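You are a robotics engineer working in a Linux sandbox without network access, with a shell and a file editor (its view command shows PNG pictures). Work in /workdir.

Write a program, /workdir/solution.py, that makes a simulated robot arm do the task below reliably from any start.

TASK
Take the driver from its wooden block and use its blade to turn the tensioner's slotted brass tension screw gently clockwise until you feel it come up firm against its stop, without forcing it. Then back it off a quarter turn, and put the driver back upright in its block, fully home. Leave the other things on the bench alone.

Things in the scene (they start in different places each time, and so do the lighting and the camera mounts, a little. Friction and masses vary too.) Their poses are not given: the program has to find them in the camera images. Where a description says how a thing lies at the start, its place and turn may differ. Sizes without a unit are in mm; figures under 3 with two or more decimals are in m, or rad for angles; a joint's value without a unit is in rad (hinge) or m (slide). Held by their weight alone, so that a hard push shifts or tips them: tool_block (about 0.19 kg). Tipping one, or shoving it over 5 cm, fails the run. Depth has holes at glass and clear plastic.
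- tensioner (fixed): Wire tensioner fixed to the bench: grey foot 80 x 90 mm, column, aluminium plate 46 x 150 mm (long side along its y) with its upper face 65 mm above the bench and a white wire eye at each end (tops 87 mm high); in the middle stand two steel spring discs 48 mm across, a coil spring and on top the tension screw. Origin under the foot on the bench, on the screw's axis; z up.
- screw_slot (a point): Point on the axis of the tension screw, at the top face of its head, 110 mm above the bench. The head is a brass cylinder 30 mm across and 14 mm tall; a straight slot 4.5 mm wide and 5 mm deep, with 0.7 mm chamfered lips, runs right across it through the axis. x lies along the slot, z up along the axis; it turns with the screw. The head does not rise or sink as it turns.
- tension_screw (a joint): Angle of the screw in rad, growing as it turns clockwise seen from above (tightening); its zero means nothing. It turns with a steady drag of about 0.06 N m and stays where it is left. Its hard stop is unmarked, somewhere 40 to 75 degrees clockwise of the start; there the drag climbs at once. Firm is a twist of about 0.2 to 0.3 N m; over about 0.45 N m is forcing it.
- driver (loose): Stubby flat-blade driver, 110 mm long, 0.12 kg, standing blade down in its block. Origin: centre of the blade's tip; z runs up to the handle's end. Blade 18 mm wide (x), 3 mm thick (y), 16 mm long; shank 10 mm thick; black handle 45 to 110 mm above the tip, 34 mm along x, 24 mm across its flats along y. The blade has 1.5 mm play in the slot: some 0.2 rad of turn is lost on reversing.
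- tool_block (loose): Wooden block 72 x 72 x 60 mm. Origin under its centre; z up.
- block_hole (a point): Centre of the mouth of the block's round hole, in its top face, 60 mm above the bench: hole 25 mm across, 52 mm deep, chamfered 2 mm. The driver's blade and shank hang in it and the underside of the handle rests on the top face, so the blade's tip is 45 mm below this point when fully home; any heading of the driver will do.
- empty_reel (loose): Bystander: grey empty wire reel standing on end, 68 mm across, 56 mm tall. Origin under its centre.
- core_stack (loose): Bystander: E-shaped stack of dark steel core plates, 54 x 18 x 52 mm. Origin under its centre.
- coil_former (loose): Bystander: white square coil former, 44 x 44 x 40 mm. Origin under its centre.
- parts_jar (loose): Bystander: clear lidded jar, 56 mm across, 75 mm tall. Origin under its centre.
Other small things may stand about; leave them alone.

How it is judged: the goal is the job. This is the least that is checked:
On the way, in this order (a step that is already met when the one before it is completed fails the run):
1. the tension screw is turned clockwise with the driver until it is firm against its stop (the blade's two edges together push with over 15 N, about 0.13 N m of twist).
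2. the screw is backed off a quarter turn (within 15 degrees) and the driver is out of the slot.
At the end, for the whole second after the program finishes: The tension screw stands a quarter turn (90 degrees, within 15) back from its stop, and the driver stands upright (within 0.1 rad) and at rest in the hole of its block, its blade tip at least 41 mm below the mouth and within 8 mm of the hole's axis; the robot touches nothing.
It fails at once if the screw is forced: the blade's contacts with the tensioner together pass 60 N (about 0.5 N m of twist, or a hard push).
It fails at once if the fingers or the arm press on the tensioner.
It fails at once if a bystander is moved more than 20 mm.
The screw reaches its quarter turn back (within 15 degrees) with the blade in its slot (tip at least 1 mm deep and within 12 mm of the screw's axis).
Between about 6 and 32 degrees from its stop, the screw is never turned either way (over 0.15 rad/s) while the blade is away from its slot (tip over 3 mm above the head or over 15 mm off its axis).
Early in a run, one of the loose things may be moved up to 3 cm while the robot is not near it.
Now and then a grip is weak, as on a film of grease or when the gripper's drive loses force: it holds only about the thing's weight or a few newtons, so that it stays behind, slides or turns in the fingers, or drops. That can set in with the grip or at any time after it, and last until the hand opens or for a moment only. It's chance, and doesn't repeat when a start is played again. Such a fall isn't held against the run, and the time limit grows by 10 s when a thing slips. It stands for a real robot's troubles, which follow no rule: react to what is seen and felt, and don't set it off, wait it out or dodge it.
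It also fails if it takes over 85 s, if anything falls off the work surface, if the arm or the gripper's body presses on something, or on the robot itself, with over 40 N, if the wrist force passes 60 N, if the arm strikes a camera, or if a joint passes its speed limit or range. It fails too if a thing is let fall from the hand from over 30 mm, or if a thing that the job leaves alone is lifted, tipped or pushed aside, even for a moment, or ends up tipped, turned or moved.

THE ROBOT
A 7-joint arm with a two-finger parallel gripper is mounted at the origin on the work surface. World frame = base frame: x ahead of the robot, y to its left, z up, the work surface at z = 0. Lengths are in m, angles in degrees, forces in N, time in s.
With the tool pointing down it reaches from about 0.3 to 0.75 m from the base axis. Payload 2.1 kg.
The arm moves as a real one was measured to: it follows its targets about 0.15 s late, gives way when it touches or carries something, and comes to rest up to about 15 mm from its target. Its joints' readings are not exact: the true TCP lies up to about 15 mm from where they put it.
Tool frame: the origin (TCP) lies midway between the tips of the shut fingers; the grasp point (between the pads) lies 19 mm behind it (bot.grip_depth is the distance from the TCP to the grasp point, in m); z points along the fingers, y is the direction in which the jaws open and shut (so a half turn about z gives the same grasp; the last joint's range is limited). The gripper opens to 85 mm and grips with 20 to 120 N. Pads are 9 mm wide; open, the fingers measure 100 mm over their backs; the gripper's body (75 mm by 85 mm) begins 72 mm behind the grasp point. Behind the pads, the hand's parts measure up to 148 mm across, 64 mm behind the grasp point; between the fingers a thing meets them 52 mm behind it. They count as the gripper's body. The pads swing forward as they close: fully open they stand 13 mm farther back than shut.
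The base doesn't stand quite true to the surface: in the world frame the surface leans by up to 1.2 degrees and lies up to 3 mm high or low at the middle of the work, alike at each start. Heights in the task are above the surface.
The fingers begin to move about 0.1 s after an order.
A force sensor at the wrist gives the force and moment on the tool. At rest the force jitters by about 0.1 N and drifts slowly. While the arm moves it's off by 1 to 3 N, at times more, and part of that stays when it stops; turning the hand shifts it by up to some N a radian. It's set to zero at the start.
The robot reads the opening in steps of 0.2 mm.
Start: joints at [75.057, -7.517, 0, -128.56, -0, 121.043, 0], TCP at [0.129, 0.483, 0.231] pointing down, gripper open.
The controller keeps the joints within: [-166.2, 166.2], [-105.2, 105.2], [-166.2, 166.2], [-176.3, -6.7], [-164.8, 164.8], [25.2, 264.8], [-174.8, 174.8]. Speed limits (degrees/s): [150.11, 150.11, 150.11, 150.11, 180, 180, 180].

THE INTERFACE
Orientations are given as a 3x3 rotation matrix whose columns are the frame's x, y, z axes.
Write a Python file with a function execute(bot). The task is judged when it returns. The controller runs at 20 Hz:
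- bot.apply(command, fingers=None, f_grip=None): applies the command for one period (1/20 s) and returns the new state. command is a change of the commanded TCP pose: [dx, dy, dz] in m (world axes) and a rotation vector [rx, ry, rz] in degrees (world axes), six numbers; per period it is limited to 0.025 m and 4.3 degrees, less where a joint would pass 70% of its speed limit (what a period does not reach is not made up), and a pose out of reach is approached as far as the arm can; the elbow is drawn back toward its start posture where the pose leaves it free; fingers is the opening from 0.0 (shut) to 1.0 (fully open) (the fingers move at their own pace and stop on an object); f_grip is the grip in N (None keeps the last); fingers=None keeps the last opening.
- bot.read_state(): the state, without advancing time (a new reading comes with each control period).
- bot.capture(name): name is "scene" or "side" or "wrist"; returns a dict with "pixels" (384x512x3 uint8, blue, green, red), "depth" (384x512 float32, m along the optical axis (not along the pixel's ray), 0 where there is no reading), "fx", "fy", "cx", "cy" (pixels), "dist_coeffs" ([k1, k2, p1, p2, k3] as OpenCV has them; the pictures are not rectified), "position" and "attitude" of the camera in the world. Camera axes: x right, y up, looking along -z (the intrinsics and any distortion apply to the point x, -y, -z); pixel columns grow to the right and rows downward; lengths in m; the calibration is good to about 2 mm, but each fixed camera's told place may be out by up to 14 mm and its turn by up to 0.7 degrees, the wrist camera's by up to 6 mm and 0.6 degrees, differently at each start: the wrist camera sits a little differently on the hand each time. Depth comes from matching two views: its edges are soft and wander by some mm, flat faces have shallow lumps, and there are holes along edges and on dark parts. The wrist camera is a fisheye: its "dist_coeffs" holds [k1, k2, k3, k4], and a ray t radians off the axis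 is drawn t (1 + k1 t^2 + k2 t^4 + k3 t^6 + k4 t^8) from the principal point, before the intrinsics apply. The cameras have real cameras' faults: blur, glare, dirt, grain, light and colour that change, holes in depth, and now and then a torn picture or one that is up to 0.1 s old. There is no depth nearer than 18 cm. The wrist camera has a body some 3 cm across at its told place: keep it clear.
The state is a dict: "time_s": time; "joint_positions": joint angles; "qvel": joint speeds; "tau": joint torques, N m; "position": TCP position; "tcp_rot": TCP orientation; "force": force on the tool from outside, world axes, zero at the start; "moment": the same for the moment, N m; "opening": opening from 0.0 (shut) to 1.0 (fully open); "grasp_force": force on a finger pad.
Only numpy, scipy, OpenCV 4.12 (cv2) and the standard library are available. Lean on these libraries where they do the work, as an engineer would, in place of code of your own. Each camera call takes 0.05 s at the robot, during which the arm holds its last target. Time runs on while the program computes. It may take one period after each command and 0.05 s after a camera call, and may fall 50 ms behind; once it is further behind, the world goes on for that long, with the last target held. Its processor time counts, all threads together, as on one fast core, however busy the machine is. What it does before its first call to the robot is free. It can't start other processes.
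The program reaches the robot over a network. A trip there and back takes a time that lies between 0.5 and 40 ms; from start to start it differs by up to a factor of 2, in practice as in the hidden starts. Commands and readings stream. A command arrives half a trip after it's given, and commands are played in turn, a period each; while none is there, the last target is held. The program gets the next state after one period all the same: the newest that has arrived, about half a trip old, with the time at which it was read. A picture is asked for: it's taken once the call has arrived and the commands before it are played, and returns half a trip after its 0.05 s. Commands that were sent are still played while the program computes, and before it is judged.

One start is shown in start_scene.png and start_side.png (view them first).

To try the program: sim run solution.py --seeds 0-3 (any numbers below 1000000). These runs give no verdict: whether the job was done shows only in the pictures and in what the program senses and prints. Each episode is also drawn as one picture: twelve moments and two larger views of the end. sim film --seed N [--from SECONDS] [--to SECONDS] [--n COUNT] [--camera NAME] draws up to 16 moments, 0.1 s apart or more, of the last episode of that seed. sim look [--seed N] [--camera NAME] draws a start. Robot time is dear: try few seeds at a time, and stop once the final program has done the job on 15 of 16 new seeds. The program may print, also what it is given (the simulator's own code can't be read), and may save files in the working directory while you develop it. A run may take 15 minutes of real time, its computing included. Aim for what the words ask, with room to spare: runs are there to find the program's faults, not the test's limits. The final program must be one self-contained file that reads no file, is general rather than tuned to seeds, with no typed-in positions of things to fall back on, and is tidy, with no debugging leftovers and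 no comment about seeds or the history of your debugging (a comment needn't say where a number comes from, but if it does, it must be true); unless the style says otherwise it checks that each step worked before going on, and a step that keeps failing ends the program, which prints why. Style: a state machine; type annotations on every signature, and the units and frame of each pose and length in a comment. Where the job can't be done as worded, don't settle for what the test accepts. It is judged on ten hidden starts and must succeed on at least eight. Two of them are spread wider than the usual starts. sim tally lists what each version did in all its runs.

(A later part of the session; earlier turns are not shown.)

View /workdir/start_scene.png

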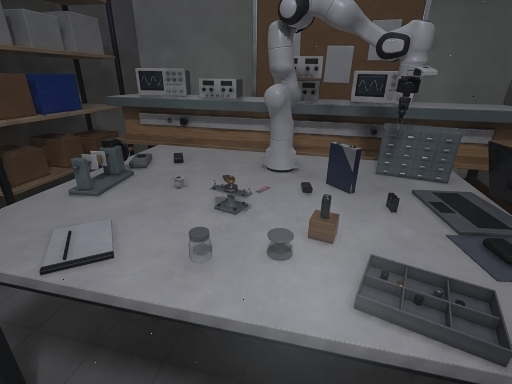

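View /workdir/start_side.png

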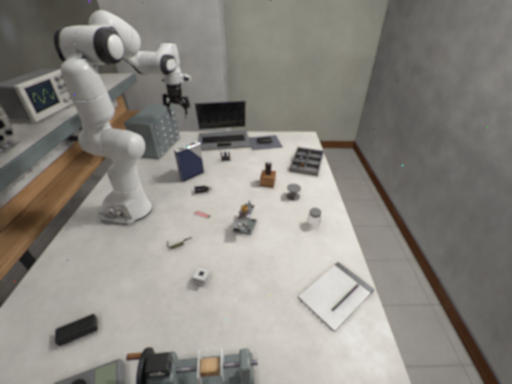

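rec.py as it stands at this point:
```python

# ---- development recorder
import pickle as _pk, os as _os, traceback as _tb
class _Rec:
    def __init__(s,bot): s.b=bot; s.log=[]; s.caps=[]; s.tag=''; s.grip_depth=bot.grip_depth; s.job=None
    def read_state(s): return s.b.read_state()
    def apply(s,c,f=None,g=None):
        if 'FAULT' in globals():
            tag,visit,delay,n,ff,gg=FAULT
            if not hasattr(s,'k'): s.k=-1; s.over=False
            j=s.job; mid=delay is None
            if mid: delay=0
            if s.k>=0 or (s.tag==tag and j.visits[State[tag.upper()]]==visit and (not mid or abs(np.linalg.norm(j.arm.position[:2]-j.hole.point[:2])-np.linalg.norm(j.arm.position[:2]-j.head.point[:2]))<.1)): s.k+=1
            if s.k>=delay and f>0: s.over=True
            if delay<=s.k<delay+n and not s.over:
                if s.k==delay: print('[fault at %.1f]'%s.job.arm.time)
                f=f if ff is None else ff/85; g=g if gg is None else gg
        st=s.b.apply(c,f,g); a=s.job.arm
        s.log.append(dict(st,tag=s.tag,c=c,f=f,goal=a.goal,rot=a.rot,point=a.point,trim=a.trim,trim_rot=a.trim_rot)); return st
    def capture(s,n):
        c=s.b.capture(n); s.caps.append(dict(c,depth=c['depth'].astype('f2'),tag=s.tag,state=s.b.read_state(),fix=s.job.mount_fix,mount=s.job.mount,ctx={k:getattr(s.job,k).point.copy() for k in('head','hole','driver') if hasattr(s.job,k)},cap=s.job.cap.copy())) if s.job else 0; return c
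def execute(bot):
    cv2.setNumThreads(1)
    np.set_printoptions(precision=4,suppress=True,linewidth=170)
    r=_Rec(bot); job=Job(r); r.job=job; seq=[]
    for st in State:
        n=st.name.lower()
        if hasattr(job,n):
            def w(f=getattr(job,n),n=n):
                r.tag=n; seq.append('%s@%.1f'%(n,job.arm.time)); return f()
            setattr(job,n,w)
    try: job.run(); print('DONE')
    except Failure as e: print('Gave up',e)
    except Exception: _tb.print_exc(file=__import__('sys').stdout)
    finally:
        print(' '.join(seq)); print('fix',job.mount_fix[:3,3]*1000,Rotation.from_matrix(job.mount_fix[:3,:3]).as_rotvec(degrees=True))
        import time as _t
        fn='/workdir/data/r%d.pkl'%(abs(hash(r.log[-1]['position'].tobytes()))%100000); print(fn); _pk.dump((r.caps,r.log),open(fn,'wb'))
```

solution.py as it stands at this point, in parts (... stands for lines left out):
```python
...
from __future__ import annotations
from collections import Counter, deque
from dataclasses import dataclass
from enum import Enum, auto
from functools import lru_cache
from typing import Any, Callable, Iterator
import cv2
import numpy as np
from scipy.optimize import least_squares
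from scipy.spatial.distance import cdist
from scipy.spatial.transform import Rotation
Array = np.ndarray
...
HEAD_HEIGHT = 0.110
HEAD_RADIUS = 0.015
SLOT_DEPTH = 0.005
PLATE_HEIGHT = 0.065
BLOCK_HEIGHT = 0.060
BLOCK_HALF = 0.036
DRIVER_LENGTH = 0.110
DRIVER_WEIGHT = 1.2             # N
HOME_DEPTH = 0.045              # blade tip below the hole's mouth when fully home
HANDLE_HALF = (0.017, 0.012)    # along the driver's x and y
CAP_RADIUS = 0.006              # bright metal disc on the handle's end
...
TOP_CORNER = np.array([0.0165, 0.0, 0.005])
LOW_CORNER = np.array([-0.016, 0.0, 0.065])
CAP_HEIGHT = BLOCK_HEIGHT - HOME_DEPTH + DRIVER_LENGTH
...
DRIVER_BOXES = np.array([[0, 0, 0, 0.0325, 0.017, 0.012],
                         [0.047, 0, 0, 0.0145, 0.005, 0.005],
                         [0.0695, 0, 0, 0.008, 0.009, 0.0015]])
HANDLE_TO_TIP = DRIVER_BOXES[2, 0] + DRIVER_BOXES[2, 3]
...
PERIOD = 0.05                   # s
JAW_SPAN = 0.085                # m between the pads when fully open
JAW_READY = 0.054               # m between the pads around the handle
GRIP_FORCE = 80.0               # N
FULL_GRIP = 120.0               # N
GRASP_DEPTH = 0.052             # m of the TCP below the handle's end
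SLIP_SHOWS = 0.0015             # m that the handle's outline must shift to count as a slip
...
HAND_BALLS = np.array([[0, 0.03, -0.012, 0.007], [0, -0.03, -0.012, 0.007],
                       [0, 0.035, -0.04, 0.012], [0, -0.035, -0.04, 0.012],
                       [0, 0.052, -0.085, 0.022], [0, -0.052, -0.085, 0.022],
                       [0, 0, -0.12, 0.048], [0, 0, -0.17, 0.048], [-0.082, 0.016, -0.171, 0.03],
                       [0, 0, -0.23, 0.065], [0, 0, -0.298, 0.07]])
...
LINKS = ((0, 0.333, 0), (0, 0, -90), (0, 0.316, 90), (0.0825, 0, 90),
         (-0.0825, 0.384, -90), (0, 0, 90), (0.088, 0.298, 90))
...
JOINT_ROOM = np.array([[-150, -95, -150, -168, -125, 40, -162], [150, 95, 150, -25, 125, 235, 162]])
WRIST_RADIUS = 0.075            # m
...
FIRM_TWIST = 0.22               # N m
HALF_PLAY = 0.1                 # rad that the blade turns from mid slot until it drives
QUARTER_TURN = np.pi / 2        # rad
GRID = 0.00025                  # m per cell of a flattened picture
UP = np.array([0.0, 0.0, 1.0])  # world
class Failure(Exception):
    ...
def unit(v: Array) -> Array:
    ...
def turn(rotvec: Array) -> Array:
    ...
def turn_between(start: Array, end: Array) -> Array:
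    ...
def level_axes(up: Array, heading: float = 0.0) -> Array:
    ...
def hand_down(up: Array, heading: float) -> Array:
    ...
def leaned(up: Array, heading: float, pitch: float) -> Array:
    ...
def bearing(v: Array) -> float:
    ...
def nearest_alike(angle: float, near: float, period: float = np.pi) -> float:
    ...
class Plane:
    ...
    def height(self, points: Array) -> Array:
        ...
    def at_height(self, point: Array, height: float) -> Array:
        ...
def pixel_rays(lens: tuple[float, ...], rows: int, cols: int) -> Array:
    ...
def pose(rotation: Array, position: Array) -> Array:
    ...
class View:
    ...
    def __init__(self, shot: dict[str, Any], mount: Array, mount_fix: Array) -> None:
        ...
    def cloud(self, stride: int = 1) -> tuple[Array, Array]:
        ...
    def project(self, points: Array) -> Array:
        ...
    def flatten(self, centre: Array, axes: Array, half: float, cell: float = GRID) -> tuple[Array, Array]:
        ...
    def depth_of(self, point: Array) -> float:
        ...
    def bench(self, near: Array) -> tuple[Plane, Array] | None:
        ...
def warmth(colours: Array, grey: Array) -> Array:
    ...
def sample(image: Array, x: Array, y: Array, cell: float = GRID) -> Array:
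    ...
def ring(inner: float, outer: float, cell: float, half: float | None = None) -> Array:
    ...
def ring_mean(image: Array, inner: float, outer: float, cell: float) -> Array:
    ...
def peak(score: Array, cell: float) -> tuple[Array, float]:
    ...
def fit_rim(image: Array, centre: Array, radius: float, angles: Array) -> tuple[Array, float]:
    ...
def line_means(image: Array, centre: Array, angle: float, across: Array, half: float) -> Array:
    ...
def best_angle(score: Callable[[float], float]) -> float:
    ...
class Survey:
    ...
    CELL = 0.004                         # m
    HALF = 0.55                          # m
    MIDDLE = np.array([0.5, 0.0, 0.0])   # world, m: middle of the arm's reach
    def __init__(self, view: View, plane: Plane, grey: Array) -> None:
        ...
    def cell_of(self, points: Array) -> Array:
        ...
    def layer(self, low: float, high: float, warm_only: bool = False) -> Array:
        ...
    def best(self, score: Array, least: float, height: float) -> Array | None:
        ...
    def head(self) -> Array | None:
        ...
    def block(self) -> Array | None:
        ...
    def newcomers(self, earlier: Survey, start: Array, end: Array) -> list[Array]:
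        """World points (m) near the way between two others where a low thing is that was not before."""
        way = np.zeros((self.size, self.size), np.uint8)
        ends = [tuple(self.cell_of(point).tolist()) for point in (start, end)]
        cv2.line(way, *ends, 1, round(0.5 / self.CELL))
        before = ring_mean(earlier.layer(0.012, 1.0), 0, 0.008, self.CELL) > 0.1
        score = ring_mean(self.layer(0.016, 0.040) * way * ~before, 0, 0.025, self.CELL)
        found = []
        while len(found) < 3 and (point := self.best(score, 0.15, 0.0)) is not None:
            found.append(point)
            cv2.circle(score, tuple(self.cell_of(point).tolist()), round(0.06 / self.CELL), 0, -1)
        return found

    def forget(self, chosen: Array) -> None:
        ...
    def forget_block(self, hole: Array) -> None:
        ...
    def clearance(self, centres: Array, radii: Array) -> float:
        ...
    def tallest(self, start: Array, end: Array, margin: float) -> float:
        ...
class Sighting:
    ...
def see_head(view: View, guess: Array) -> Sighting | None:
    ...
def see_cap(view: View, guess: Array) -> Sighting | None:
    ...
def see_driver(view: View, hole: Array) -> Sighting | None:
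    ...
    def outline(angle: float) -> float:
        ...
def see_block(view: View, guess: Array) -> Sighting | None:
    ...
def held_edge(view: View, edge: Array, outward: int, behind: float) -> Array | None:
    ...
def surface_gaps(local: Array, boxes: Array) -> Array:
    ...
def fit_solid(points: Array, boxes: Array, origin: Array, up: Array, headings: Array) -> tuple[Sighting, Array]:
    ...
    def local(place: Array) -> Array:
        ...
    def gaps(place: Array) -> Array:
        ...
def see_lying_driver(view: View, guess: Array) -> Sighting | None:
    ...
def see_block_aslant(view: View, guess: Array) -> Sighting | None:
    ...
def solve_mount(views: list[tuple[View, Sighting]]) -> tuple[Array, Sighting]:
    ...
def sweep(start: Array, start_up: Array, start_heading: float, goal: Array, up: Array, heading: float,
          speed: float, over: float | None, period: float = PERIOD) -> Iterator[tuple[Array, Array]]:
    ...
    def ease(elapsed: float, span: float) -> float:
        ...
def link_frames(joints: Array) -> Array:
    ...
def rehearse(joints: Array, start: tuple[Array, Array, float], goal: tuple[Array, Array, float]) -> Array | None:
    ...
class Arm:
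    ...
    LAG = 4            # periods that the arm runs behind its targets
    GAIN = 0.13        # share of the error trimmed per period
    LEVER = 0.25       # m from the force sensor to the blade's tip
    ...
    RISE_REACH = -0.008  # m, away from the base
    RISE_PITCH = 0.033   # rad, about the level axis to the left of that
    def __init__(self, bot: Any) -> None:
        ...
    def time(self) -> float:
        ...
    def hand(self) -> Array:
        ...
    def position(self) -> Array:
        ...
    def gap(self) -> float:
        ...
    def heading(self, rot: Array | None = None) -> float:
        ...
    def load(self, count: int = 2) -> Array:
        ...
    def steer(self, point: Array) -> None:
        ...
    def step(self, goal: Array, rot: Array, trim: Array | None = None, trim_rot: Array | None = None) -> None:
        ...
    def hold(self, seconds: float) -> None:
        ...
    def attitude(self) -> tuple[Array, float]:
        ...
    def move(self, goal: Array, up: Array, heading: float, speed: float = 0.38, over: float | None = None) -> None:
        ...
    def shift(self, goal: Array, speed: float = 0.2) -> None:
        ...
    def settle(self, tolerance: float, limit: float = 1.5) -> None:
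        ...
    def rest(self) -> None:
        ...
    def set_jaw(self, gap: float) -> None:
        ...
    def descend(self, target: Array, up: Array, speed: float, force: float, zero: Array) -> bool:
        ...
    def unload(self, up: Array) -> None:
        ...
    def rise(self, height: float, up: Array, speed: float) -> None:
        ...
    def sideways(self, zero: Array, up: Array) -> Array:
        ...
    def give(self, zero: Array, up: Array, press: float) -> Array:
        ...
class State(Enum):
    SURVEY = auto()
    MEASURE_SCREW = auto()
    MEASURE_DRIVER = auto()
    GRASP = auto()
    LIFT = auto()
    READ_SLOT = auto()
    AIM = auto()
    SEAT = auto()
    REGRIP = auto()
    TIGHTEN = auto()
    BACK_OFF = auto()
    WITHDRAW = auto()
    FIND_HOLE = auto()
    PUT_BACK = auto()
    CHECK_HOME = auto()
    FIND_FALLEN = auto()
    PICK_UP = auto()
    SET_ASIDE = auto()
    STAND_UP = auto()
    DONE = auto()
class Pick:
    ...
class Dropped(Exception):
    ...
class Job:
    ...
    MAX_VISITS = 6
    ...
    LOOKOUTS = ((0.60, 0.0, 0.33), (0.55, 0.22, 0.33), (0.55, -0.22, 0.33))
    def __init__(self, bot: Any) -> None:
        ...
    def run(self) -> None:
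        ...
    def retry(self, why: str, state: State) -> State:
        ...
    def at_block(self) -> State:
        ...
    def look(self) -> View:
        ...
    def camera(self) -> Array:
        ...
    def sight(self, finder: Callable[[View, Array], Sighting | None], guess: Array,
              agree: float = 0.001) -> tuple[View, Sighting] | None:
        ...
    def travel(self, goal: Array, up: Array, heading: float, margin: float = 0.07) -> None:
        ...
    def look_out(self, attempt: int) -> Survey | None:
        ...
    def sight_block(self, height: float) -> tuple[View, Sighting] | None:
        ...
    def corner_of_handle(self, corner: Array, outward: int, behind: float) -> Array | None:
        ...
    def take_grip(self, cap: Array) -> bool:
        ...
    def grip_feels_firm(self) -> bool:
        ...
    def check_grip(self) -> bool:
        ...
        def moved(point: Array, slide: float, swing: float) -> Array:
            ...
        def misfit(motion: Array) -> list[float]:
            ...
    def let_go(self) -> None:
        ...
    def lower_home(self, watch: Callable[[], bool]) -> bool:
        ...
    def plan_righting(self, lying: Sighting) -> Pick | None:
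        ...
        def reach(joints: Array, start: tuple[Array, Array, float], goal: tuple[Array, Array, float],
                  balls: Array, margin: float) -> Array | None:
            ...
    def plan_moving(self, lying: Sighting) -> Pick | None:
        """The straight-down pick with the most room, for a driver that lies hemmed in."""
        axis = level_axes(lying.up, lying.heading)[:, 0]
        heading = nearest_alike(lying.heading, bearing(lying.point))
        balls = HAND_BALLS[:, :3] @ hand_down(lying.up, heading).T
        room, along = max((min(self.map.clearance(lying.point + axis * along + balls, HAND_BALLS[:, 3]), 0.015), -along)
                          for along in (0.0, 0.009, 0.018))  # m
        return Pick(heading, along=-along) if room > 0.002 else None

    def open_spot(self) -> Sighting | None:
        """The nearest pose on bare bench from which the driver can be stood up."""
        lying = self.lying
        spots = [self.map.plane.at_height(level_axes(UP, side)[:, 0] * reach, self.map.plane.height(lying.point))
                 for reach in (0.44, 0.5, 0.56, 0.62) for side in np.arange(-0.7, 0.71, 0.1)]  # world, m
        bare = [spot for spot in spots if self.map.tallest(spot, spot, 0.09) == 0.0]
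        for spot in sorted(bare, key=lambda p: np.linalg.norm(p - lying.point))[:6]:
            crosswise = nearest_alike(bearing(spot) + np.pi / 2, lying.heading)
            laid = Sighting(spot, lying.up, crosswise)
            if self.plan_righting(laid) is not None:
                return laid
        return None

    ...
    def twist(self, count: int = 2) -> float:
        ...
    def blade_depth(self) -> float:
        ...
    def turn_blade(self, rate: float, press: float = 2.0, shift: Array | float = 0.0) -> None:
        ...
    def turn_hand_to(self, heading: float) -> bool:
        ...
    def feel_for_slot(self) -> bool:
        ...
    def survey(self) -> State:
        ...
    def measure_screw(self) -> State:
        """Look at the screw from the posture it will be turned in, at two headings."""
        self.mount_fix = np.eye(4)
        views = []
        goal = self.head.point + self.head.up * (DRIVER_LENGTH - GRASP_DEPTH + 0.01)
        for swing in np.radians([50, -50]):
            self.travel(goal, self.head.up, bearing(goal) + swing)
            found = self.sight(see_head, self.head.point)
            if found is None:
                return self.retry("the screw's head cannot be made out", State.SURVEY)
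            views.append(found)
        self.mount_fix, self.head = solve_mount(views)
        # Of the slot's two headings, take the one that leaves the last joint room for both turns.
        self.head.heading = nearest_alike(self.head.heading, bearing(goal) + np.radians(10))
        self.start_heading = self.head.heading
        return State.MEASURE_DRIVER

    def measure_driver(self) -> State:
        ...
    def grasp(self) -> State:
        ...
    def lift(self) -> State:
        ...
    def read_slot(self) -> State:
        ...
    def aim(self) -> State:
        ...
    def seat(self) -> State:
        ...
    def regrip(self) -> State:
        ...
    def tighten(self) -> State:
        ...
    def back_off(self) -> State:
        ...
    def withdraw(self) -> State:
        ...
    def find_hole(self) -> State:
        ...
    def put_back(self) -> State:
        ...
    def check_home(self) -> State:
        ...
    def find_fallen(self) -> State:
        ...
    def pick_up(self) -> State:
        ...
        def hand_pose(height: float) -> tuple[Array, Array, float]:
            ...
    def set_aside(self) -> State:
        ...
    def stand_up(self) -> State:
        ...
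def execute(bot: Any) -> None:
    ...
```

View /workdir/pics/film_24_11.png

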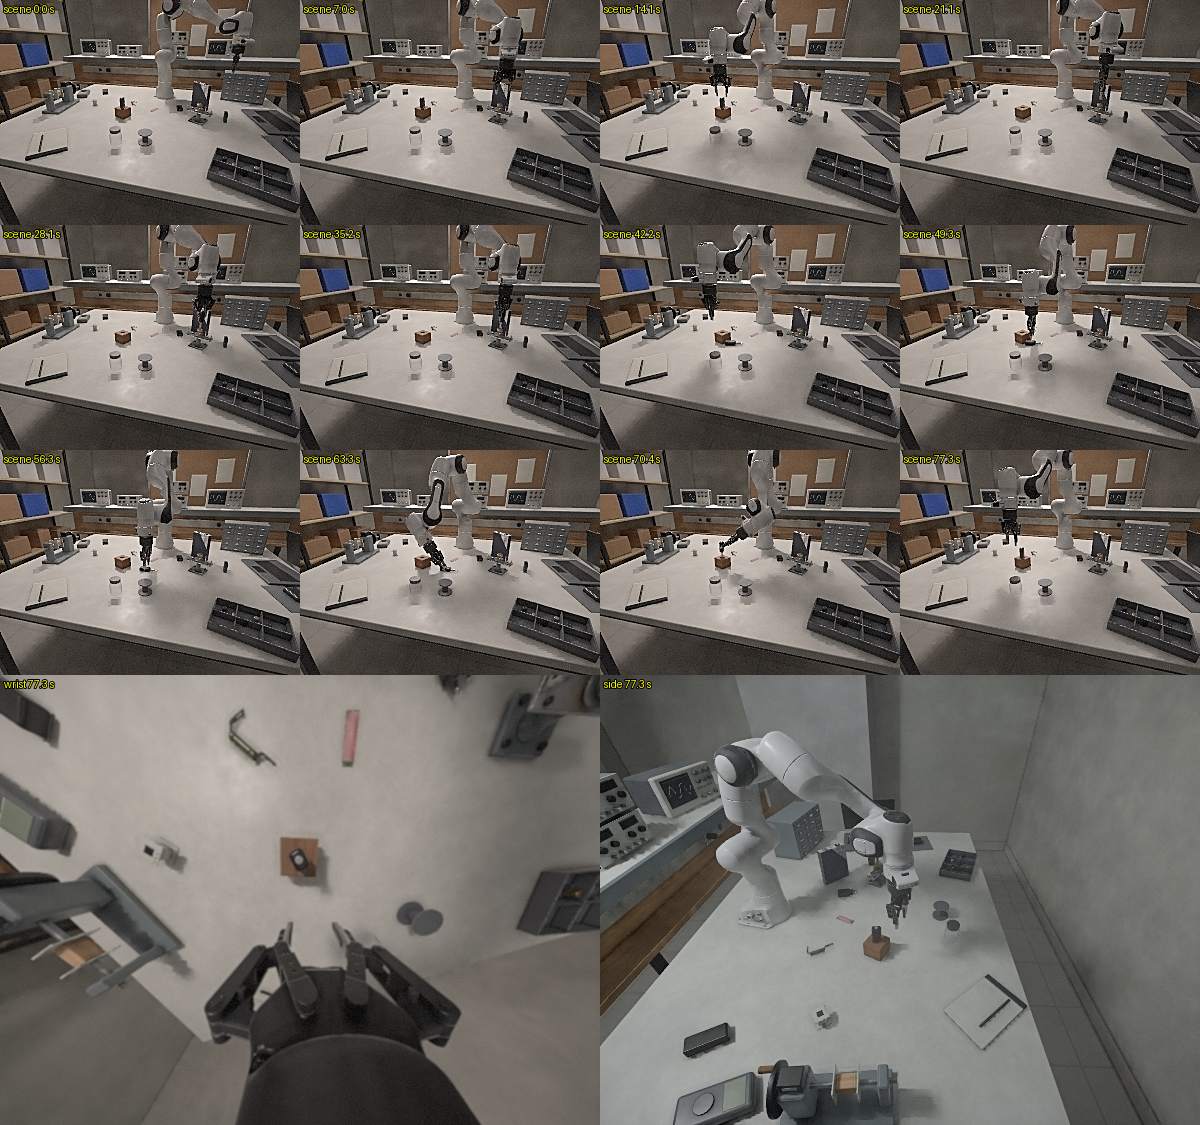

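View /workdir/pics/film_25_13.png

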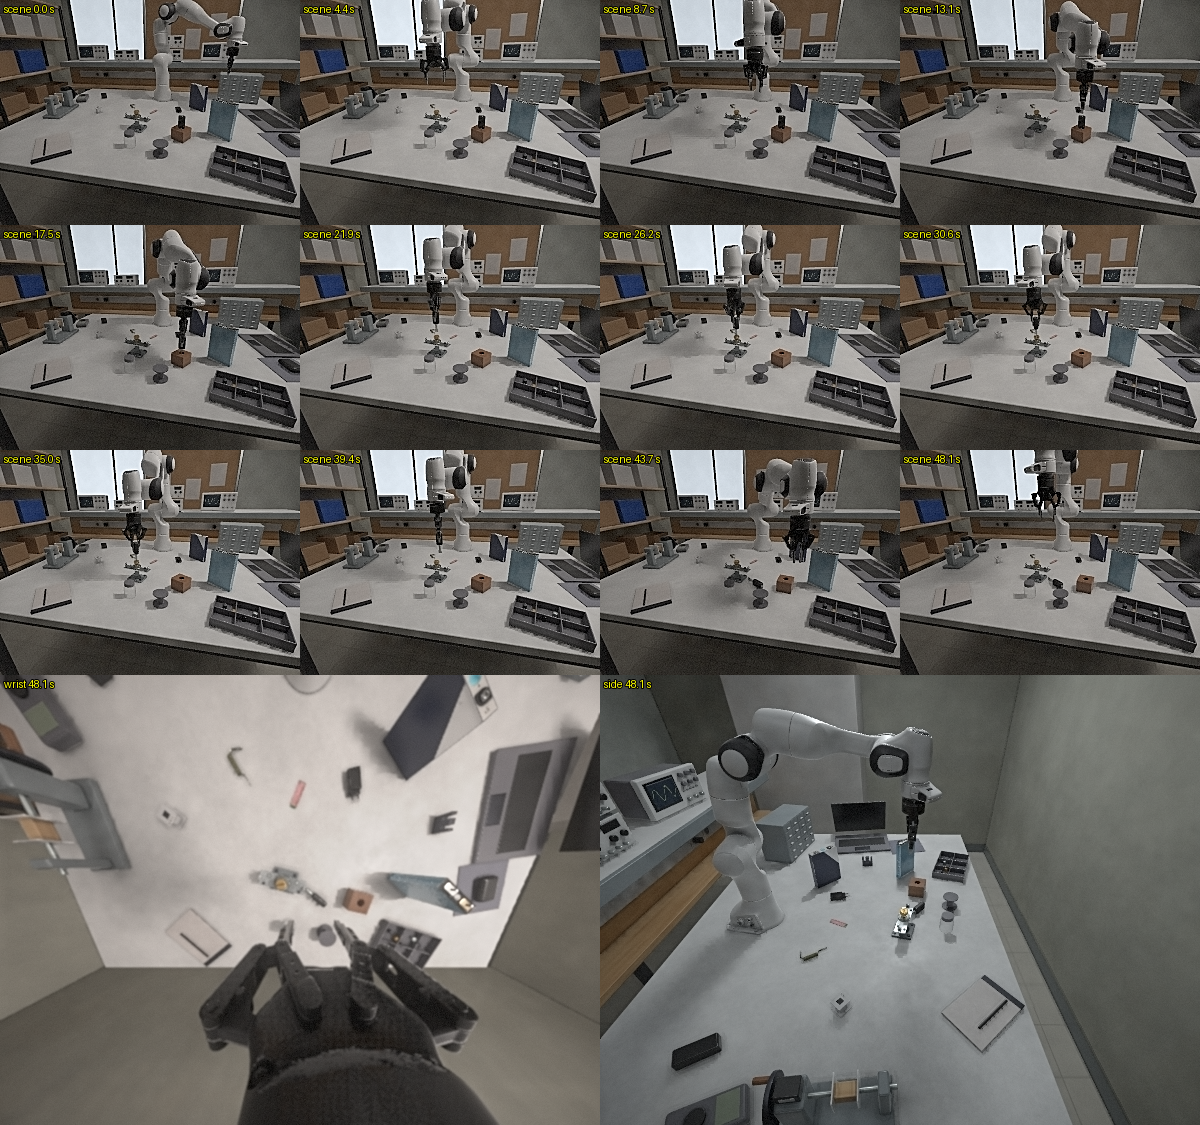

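```bash
cd /workdir; python3 - <<'E'
exec(open('ed.py').read())
rep("""        before = ring_mean(earlier.layer(0.012, 1.0), 0, 0.008, self.CELL) > 0.1
        score = ring_mean(self.layer(0.016, 0.040) * way * ~before""","""        others = ring_mean(earlier.layer(0.012, 1.0) + self.layer(0.045, 1.0), 0, 0.008, self.CELL) > 0.1
        score = ring_mean(self.layer(0.016, 0.040) * way * ~others""")
between("        room, along = max(","    def open_spot",'''
        def room(along: float) -> float:
            return min(self.map.clearance(lying.point + axis * along + balls, HAND_BALLS[:, 3]), 0.015)

        along = max((0.0, 0.009, -0.009, 0.018, -0.018), key=room)  # m
        return Pick(heading, along=along) if room(along) > 0.002 else None

''')
rep("bearing(goal) + np.radians(10)","bearing(goal) + np.radians(15)")
save()
r=open('rec.py').read()
r=r.replace("st=s.b.apply(c,f,g); a=s.job.arm\n","""st=s.b.apply(c,f,g); a=s.job.arm
        if 'MASK' in globals() and s.k>=delay and not s.over and s.k<delay+n+8 and st['opening']>.2: st=dict(st,grasp_force=78.,opening=s.job.grip_gap/85e-3)
""")
open('rec.py','w').write(r)
E
t(){ echo -e "$2" > f$1.py; cat solution.py f$1.py rec.py > dev$1.py; echo "== $2"; sim run dev$1.py --seeds $1 | grep -v -e shift -e "  fix" -e "1 run" -e printed -e drawn; }
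t 14 "FAULT=('withdraw',1,0,999,24.6,None);MASK=1"
t 15 "FAULT=('tighten',1,60,999,26,None)"
t 16 "FAULT=('back_off',1,20,999,24.6,None);MASK=1"
t 17 "FAULT=('read_slot',1,None,2,24.6,None);MASK=1"
t 18 "FAULT=('find_hole',1,None,2,24.6,None);MASK=1"
t 19 "_m=Job.measure_screw\ndef _mm(self):\n    r=_m(self); self.head.point=self.head.point+level_axes(UP,self.head.heading)[:,1]*.003; return r\nJob.measure_screw=_mm"
```

```text
== FAULT=('withdraw',1,0,999,24.6,None);MASK=1
seed 14: ran (63.61 s, 0.53 s of it while the program computed)
  peaks (forces smoothed over 0.04 s; joint_speed as a share of its limit): {'wrist_N': 6.73, 'joint_speed': 0.51}
    grip [ -1.3383  -0.     -51.9842] [-0.7695  0.      0.    ] 0.022057201405152223 78.47008511620515
    check -0.0 78; check 0.0 78; check -0.0 78; slot [-58.0732 -57.9969] [1.4131 0.7661 0.2472]
    check -0.1 78; seat [ 0.4133 -0.1361  5.1775] [-0.9182  0.152   4.2267  0.0406  0.3185 -0.0101]
    check -0.0 79; stop 0.25185931697037844 -79.25231903126333 [ 0.0429 -0.1263  1.8679 -0.0578  0.1297  0.2481]
    check 0.6 79; check -0.1 79; [fault at 38.4]
    check -7.2 78; SLIP 39.1333 [ 0.0098 -0.    ] True
    39.1 s: the driver stayed behind; going to SEAT
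    seat [-0.8607  0.5798  6.0938] [-0.0685 -0.1995  1.4284  0.0208  0.0297 -0.009 ]
    check -2.7 78; SLIP 40.125 [0.0011 0.0949] True
    40.1 s: the driver slipped in the fingers; going to REGRIP
    check -2.8 78; SLIP 40.125 [0.0012 0.0945] True
    grip [  1.9048  -0.     -51.2272] [-1.8837  0.      0.    ] 0.02230503512880562 78.39135431105875
    seat [-2.0894  1.0275 -0.0388] [-0.5651 -0.1744  3.3733  0.0331  0.143  -0.0122]
    check 0.0 78; check 0.0 79; 48.2 s: the blade did not find the slot; going to WITHDRAW
    check 0.0 78; check 0.0 78; slot [-41.8905 -41.0423] [1.2375 1.0278 0.2044]
    check -0.1 78; check 0.0 78; home [ 1.2408 -0.2503] 39.882460595755646
    check -0.1 79; final [ 4.098  -0.2053 64.9954]
    DONE
    survey@0.0 measure_screw@3.3 measure_driver@8.5 grasp@12.2 lift@16.0 read_slot@17.6 aim@21.0 seat@23.7 tighten@25.7 back_off@35.1 withdraw@38.4 seat@39.1 regrip@40.1 seat@43.0 withdraw@48.2 read_slot@49.0 find_hole@50.3 put_back@53.9 check_home@60.3
    /workdir/data/r41756.pkl
== FAULT=('tighten',1,60,999,26,None)
seed 15: ran (52.78 s, 0.2 s of it while the program computed)
  peaks (forces smoothed over 0.04 s; joint_speed as a share of its limit): {'wrist_N': 4.95, 'joint_speed': 0.44}
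    grip [ -1.3951  -0.     -51.5835] [0.5003 0.     0.    ] 0.022057201405152223 78.27018582445817
    check -0.0 78; check 0.1 78; check -0.0 78; slot [54.0977 54.0621] [-0.6718  1.4228 -0.0875]
    check 0.2 78; seat [0.4968 0.4039 5.0922] [-0.6791 -0.054   4.5065 -0.0832  0.2738  0.0099]
    check 0.2 79; [fault at 27.3]
    27.4 s: the grip gave way in turning; going to REGRIP
    check 0.2 0; SLIP 27.4417 [-0.0003 -0.    ] False
    grip [ -0.8792  -0.     -51.0719] [1.0235 0.     0.    ] 0.02230503512880562 77.48612541777972
    seat [2.1735 1.0043 5.079 ] [ 0.2732 -0.466   4.1987 -0.1549 -0.1065 -0.0162]
    check 0.0 78; stop 0.2662006834566162 -56.62530844040152 [-0.5115 -0.8214  2.041  -0.1472  0.1859  0.2606]
    check -0.1 77; check 0.2 78; check 0.1 78; check 0.1 78; slot [92.8594 92.0533] [-0.5824  0.8574 -0.3691]
    check -0.1 78; check -0.1 78; home [-0.1722  0.1268] 45.144225815043825
    check -0.1 79; final [-0.4234 -1.1148 64.9998]
    DONE
    survey@0.0 measure_screw@3.2 measure_driver@8.0 grasp@11.2 lift@15.1 read_slot@16.8 aim@19.5 seat@22.3 tighten@24.2 regrip@27.4 seat@29.8 tighten@30.2 back_off@34.5 withdraw@37.7 read_slot@38.5 find_hole@39.5 put_back@43.1 check_home@49.6
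    /workdir/data/r73486.pkl
== FAULT=('back_off',1,20,999,24.6,None);MASK=1
seed 16: stopped at 79.23 s: the program stopped with an error, or used up its computing time (79.23 s, 0.09 s of it while the program computed)
  peaks (forces smoothed over 0.04 s; joint_speed as a share of its limit): {'wrist_N': 7.14, 'joint_speed': 0.62}
    Traceback (most recent call last):
      File "/workdir/dev16.py", line 1536, in execute
        fn='/workdir/data/r%d.pkl'%(abs(hash(r.log[-1]['position'].tobytes()))%100000); print(fn); _pk.dump((r.caps,r.log),open(fn,'wb'))
                                                                                                   ~~~~~~~~^^^^^^^^^^^^^^^^^^^^^^^^^^^^^^
    OSError: [Errno 27] File too large
    grip [ -0.8703   0.     -52.211 ] [-1.4745  0.      0.    ] 0.022057201405152223 78.2728859047711
    check 0.0 12; SLIP 16.775 [-0.  0.] False
    18.6 s: the driver slipped in the fingers; going to MEASURE_DRIVER
    grip [ -0.9218   0.     -52.6617] [-1.0455  0.      0.    ] 0.022057201405152223 78.27121057315708
    check 0.1 18; SLIP 26.2 [-0.0001  0.    ] False
    28.1 s: the driver slipped in the fingers; going to MEASURE_DRIVER
    grip [ -0.8476   0.     -52.6138] [-1.3449  0.      0.    ] 0.022057201405152223 78.27329326259132
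    check -0.1 78; check 0.1 78; check 0.3 78; slot [76.5224 77.0623] [-0.2344  0.3897 -0.4775]
    check 0.4 78; seat [-0.1515  0.4013  5.5513] [-0.6099  0.2026  3.9493  0.0781  0.2864 -0.0001]
    check 0.3 79; stop 0.26025738520001784 -64.49836491335307 [-1.8088  0.8932  1.9191  0.1013  0.159   0.2598]
    check -0.0 79; [fault at 52.5]
    check 2.1 78; SLIP 54.7083 [-0.0042  0.0506] True
    54.7 s: the grip gave way in backing off; going to REGRIP
    check 2.2 78; SLIP 54.7083 [-0.0042  0.049 ] True
    grip [ -0.1165   0.     -50.4579] [-3.9544  0.      0.    ] 0.022057201405152223 77.66696474893251
    seat [-1.4549  1.705   0.0863] [-0.0883 -0.356   4.0415 -0.107   0.0688 -0.0118]
    check 0.1 78; check -0.0 78; 63.9 s: the blade did not find the slot; going to WITHDRAW
    check -0.2 78; check 0.0 78; slot [107.4853 103.3578] [-0.9618 -0.0643 -0.5055]
    check -0.1 78; check -0.1 78; home [ 1.3786 -0.1942] -4.401793207125476
    check -0.0 79; check -0.1 78; home [ 6.5778 -0.1927] 39.62490698159289
    check -0.3 79; final [ 2.3835  0.4638 65.0042]
    DONE
    survey@0.0 measure_screw@3.3 measure_driver@8.4 grasp@11.8 lift@16.0 measure_driver@18.6 grasp@20.6 lift@25.6 measure_driver@28.1 grasp@30.0 lift@35.0 read_slot@36.7 aim@39.5 seat@42.2 tighten@44.2 back_off@51.4 regrip@54.7 seat@57.6 withdraw@63.9 read_slot@64.7 find_hole@65.8 put_back@68.8 check_home@77.5
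    /workdir/data/r48589.pkl
== FAULT=('read_slot',1,None,2,24.6,None);MASK=1
seed 17: ran (57.2 s, 0.41 s of it while the program computed)
  peaks (forces smoothed over 0.04 s; joint_speed as a share of its limit): {'wrist_N': 4.37, 'joint_speed': 0.44}
    grip [ -1.0738   0.     -51.749 ] [-0.5755  0.      0.    ] 0.022057201405152223 78.27313391969064
    check -0.1 78; check 0.0 78; [fault at 18.0]
    check -23.8 80; SLIP 19.7833 [0.0437 0.0273] True
    slot [69.085  68.3584] [ 0.2522  0.4648 -0.1684]
    check -23.7 80; SLIP 21.4 [0.0437 0.0268] True
    seat [1.0108 0.7249 7.3802] [-0.3155  0.0126  3.1092  0.0283  0.2569 -0.0047]
    check -23.8 80; SLIP 25.0333 [0.0437 0.0269] True
    25.0 s: the driver slipped in the fingers; going to REGRIP
    check -23.8 80; SLIP 25.0333 [0.0437 0.0269] True
    grip [  0.8619   0.     -50.1905] [-1.3584  0.      0.    ] 0.02230503512880562 78.3994898318997
    seat [-1.0902 -0.7145  5.248 ] [ 0.3988  0.0567  2.0938 -0.0302  0.0313 -0.0109]
    check 0.0 24; SLIP 28.975 [-0.0013  0.0491] True
    29.0 s: the driver slipped in the fingers; going to REGRIP
    check 0.0 24; SLIP 28.975 [-0.0013  0.0494] True
    grip [  0.8266   0.     -51.1561] [-1.1406  0.      0.    ] 0.022057201405152223 78.38056553499428
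    seat [-0.7401 -0.6593  5.1466] [-0.292  -0.2119  4.402  -0.0674  0.0641  0.0019]
    check 0.0 78; stop 0.24788814172386522 -54.613291960437 [-0.02   -0.6259  1.5915 -0.0724  0.2482  0.2445]
    check 0.7 78; check -0.0 79; check -0.0 78; check -0.0 78; slot [109.9023 111.0506] [-0.0422  0.6879 -0.4441]
    check 0.7 78; check 0.7 78; home [ 0.1013 -0.195 ] 45.01850827565847
    check 0.7 79; final [-0.2191 -2.3082 65.0293]
    DONE
    survey@0.0 measure_screw@3.3 measure_driver@8.0 grasp@11.0 lift@14.9 read_slot@16.6 aim@19.8 seat@23.1 regrip@25.0 seat@28.8 regrip@29.0 seat@31.6 tighten@32.2 back_off@38.1 withdraw@41.4 read_slot@42.1 find_hole@43.3 put_back@47.2 check_home@53.9
    /workdir/data/r84910.pkl
== FAULT=('find_hole',1,None,2,24.6,None);MASK=1
seed 18: ran (49.99 s, 0.25 s of it while the program computed)
  peaks (forces smoothed over 0.04 s; joint_speed as a share of its limit): {'wrist_N': 7.93, 'joint_speed': 0.5}
    grip [ -1.038   -0.     -52.1969] [0.8173 0.     0.    ] 0.022057201405152223 78.24495426553767
    check -0.0 78; check 0.0 78; check 0.2 78; slot [61.4054 61.9123] [-0.4446  0.789  -0.3175]
    check 0.2 78; seat [0.1401 0.7746 5.0176] [-0.8326  0.2568  4.7786  0.1092  0.2508  0.0044]
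    check 0.1 79; stop 0.24251140745429642 -64.86847927895523 [ 0.8058 -0.4401  1.8808 -0.188   0.1031  0.2386]
    check 0.2 79; check -0.3 79; check -0.2 78; check -0.0 78; slot [91.9315 90.947 ] [-1.3774 -0.0427 -0.6207]
    [fault at 37.8]
    check -26.5 80; SLIP 40.0167 [0.0444 0.0181] True
    check -26.5 80; SLIP 42.225 [ 0.0438 -0.    ] False
    home [0.8047 0.1724] 47.16520683166038
    check -26.6 80; SLIP 45.3333 [ 0.044 -0.   ] False
    final [ 0.1825 -0.6627 65.0087]
    DONE
    survey@0.0 measure_screw@3.2 measure_driver@7.9 grasp@11.4 lift@15.3 read_slot@17.0 aim@19.7 seat@22.4 tighten@24.1 back_off@31.6 withdraw@34.8 read_slot@35.6 find_hole@36.6 put_back@40.0 check_home@46.9
    /workdir/data/r11885.pkl
== _m=Job.measure_screw\ndef _mm(self):\n    r=_m(self); self.head.point=self.head.point+level_axes(UP,self.head.heading)[:,1]*.003; return r\nJob.measure_screw=_mm
seed 19: ran (52.11 s, 0.12 s of it while the program computed)
  peaks (forces smoothed over 0.04 s; joint_speed as a share of its limit): {'wrist_N': 7.46, 'joint_speed': 0.59}
    grip [ -1.1257   0.     -51.5631] [-1.1894  0.      0.    ] 0.022057201405152223 78.30202994766296
    check -0.1 78; check -0.0 78; check 0.0 79; slot [58.2599 59.1886] [-0.216   3.5733 -0.5248]
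    check 0.1 79; seat [ 0.2577  0.3766 -0.0105] [-0.3977  0.0309  2.6746  0.0445  0.1471  0.0024]
    check 0.1 79; check 0.1 79; stop 0.25068751865717886 -62.245846785294454 [ 0.3453 -1.0619  2.1661 -0.1424 -0.0466  0.2478]
    check False 79; check 0.1 79; check 0.0 79; check 0.1 79; slot [91.4025 92.846 ] [-2.6046  2.6128 -0.5121]
    check False 79; check -0.0 79; home [ 0.1672 -0.0993] 45.33102791008504
    check -0.0 81; final [ 1.6874 -1.5734 64.9945]
    DONE
    survey@0.0 measure_screw@3.3 measure_driver@8.2 grasp@12.0 lift@16.0 read_slot@17.6 aim@20.0 seat@22.8 tighten@26.8 back_off@33.7 withdraw@37.1 read_slot@37.9 find_hole@39.1 put_back@42.4 check_home@49.0
    /workdir/data/r38442.pkl
```

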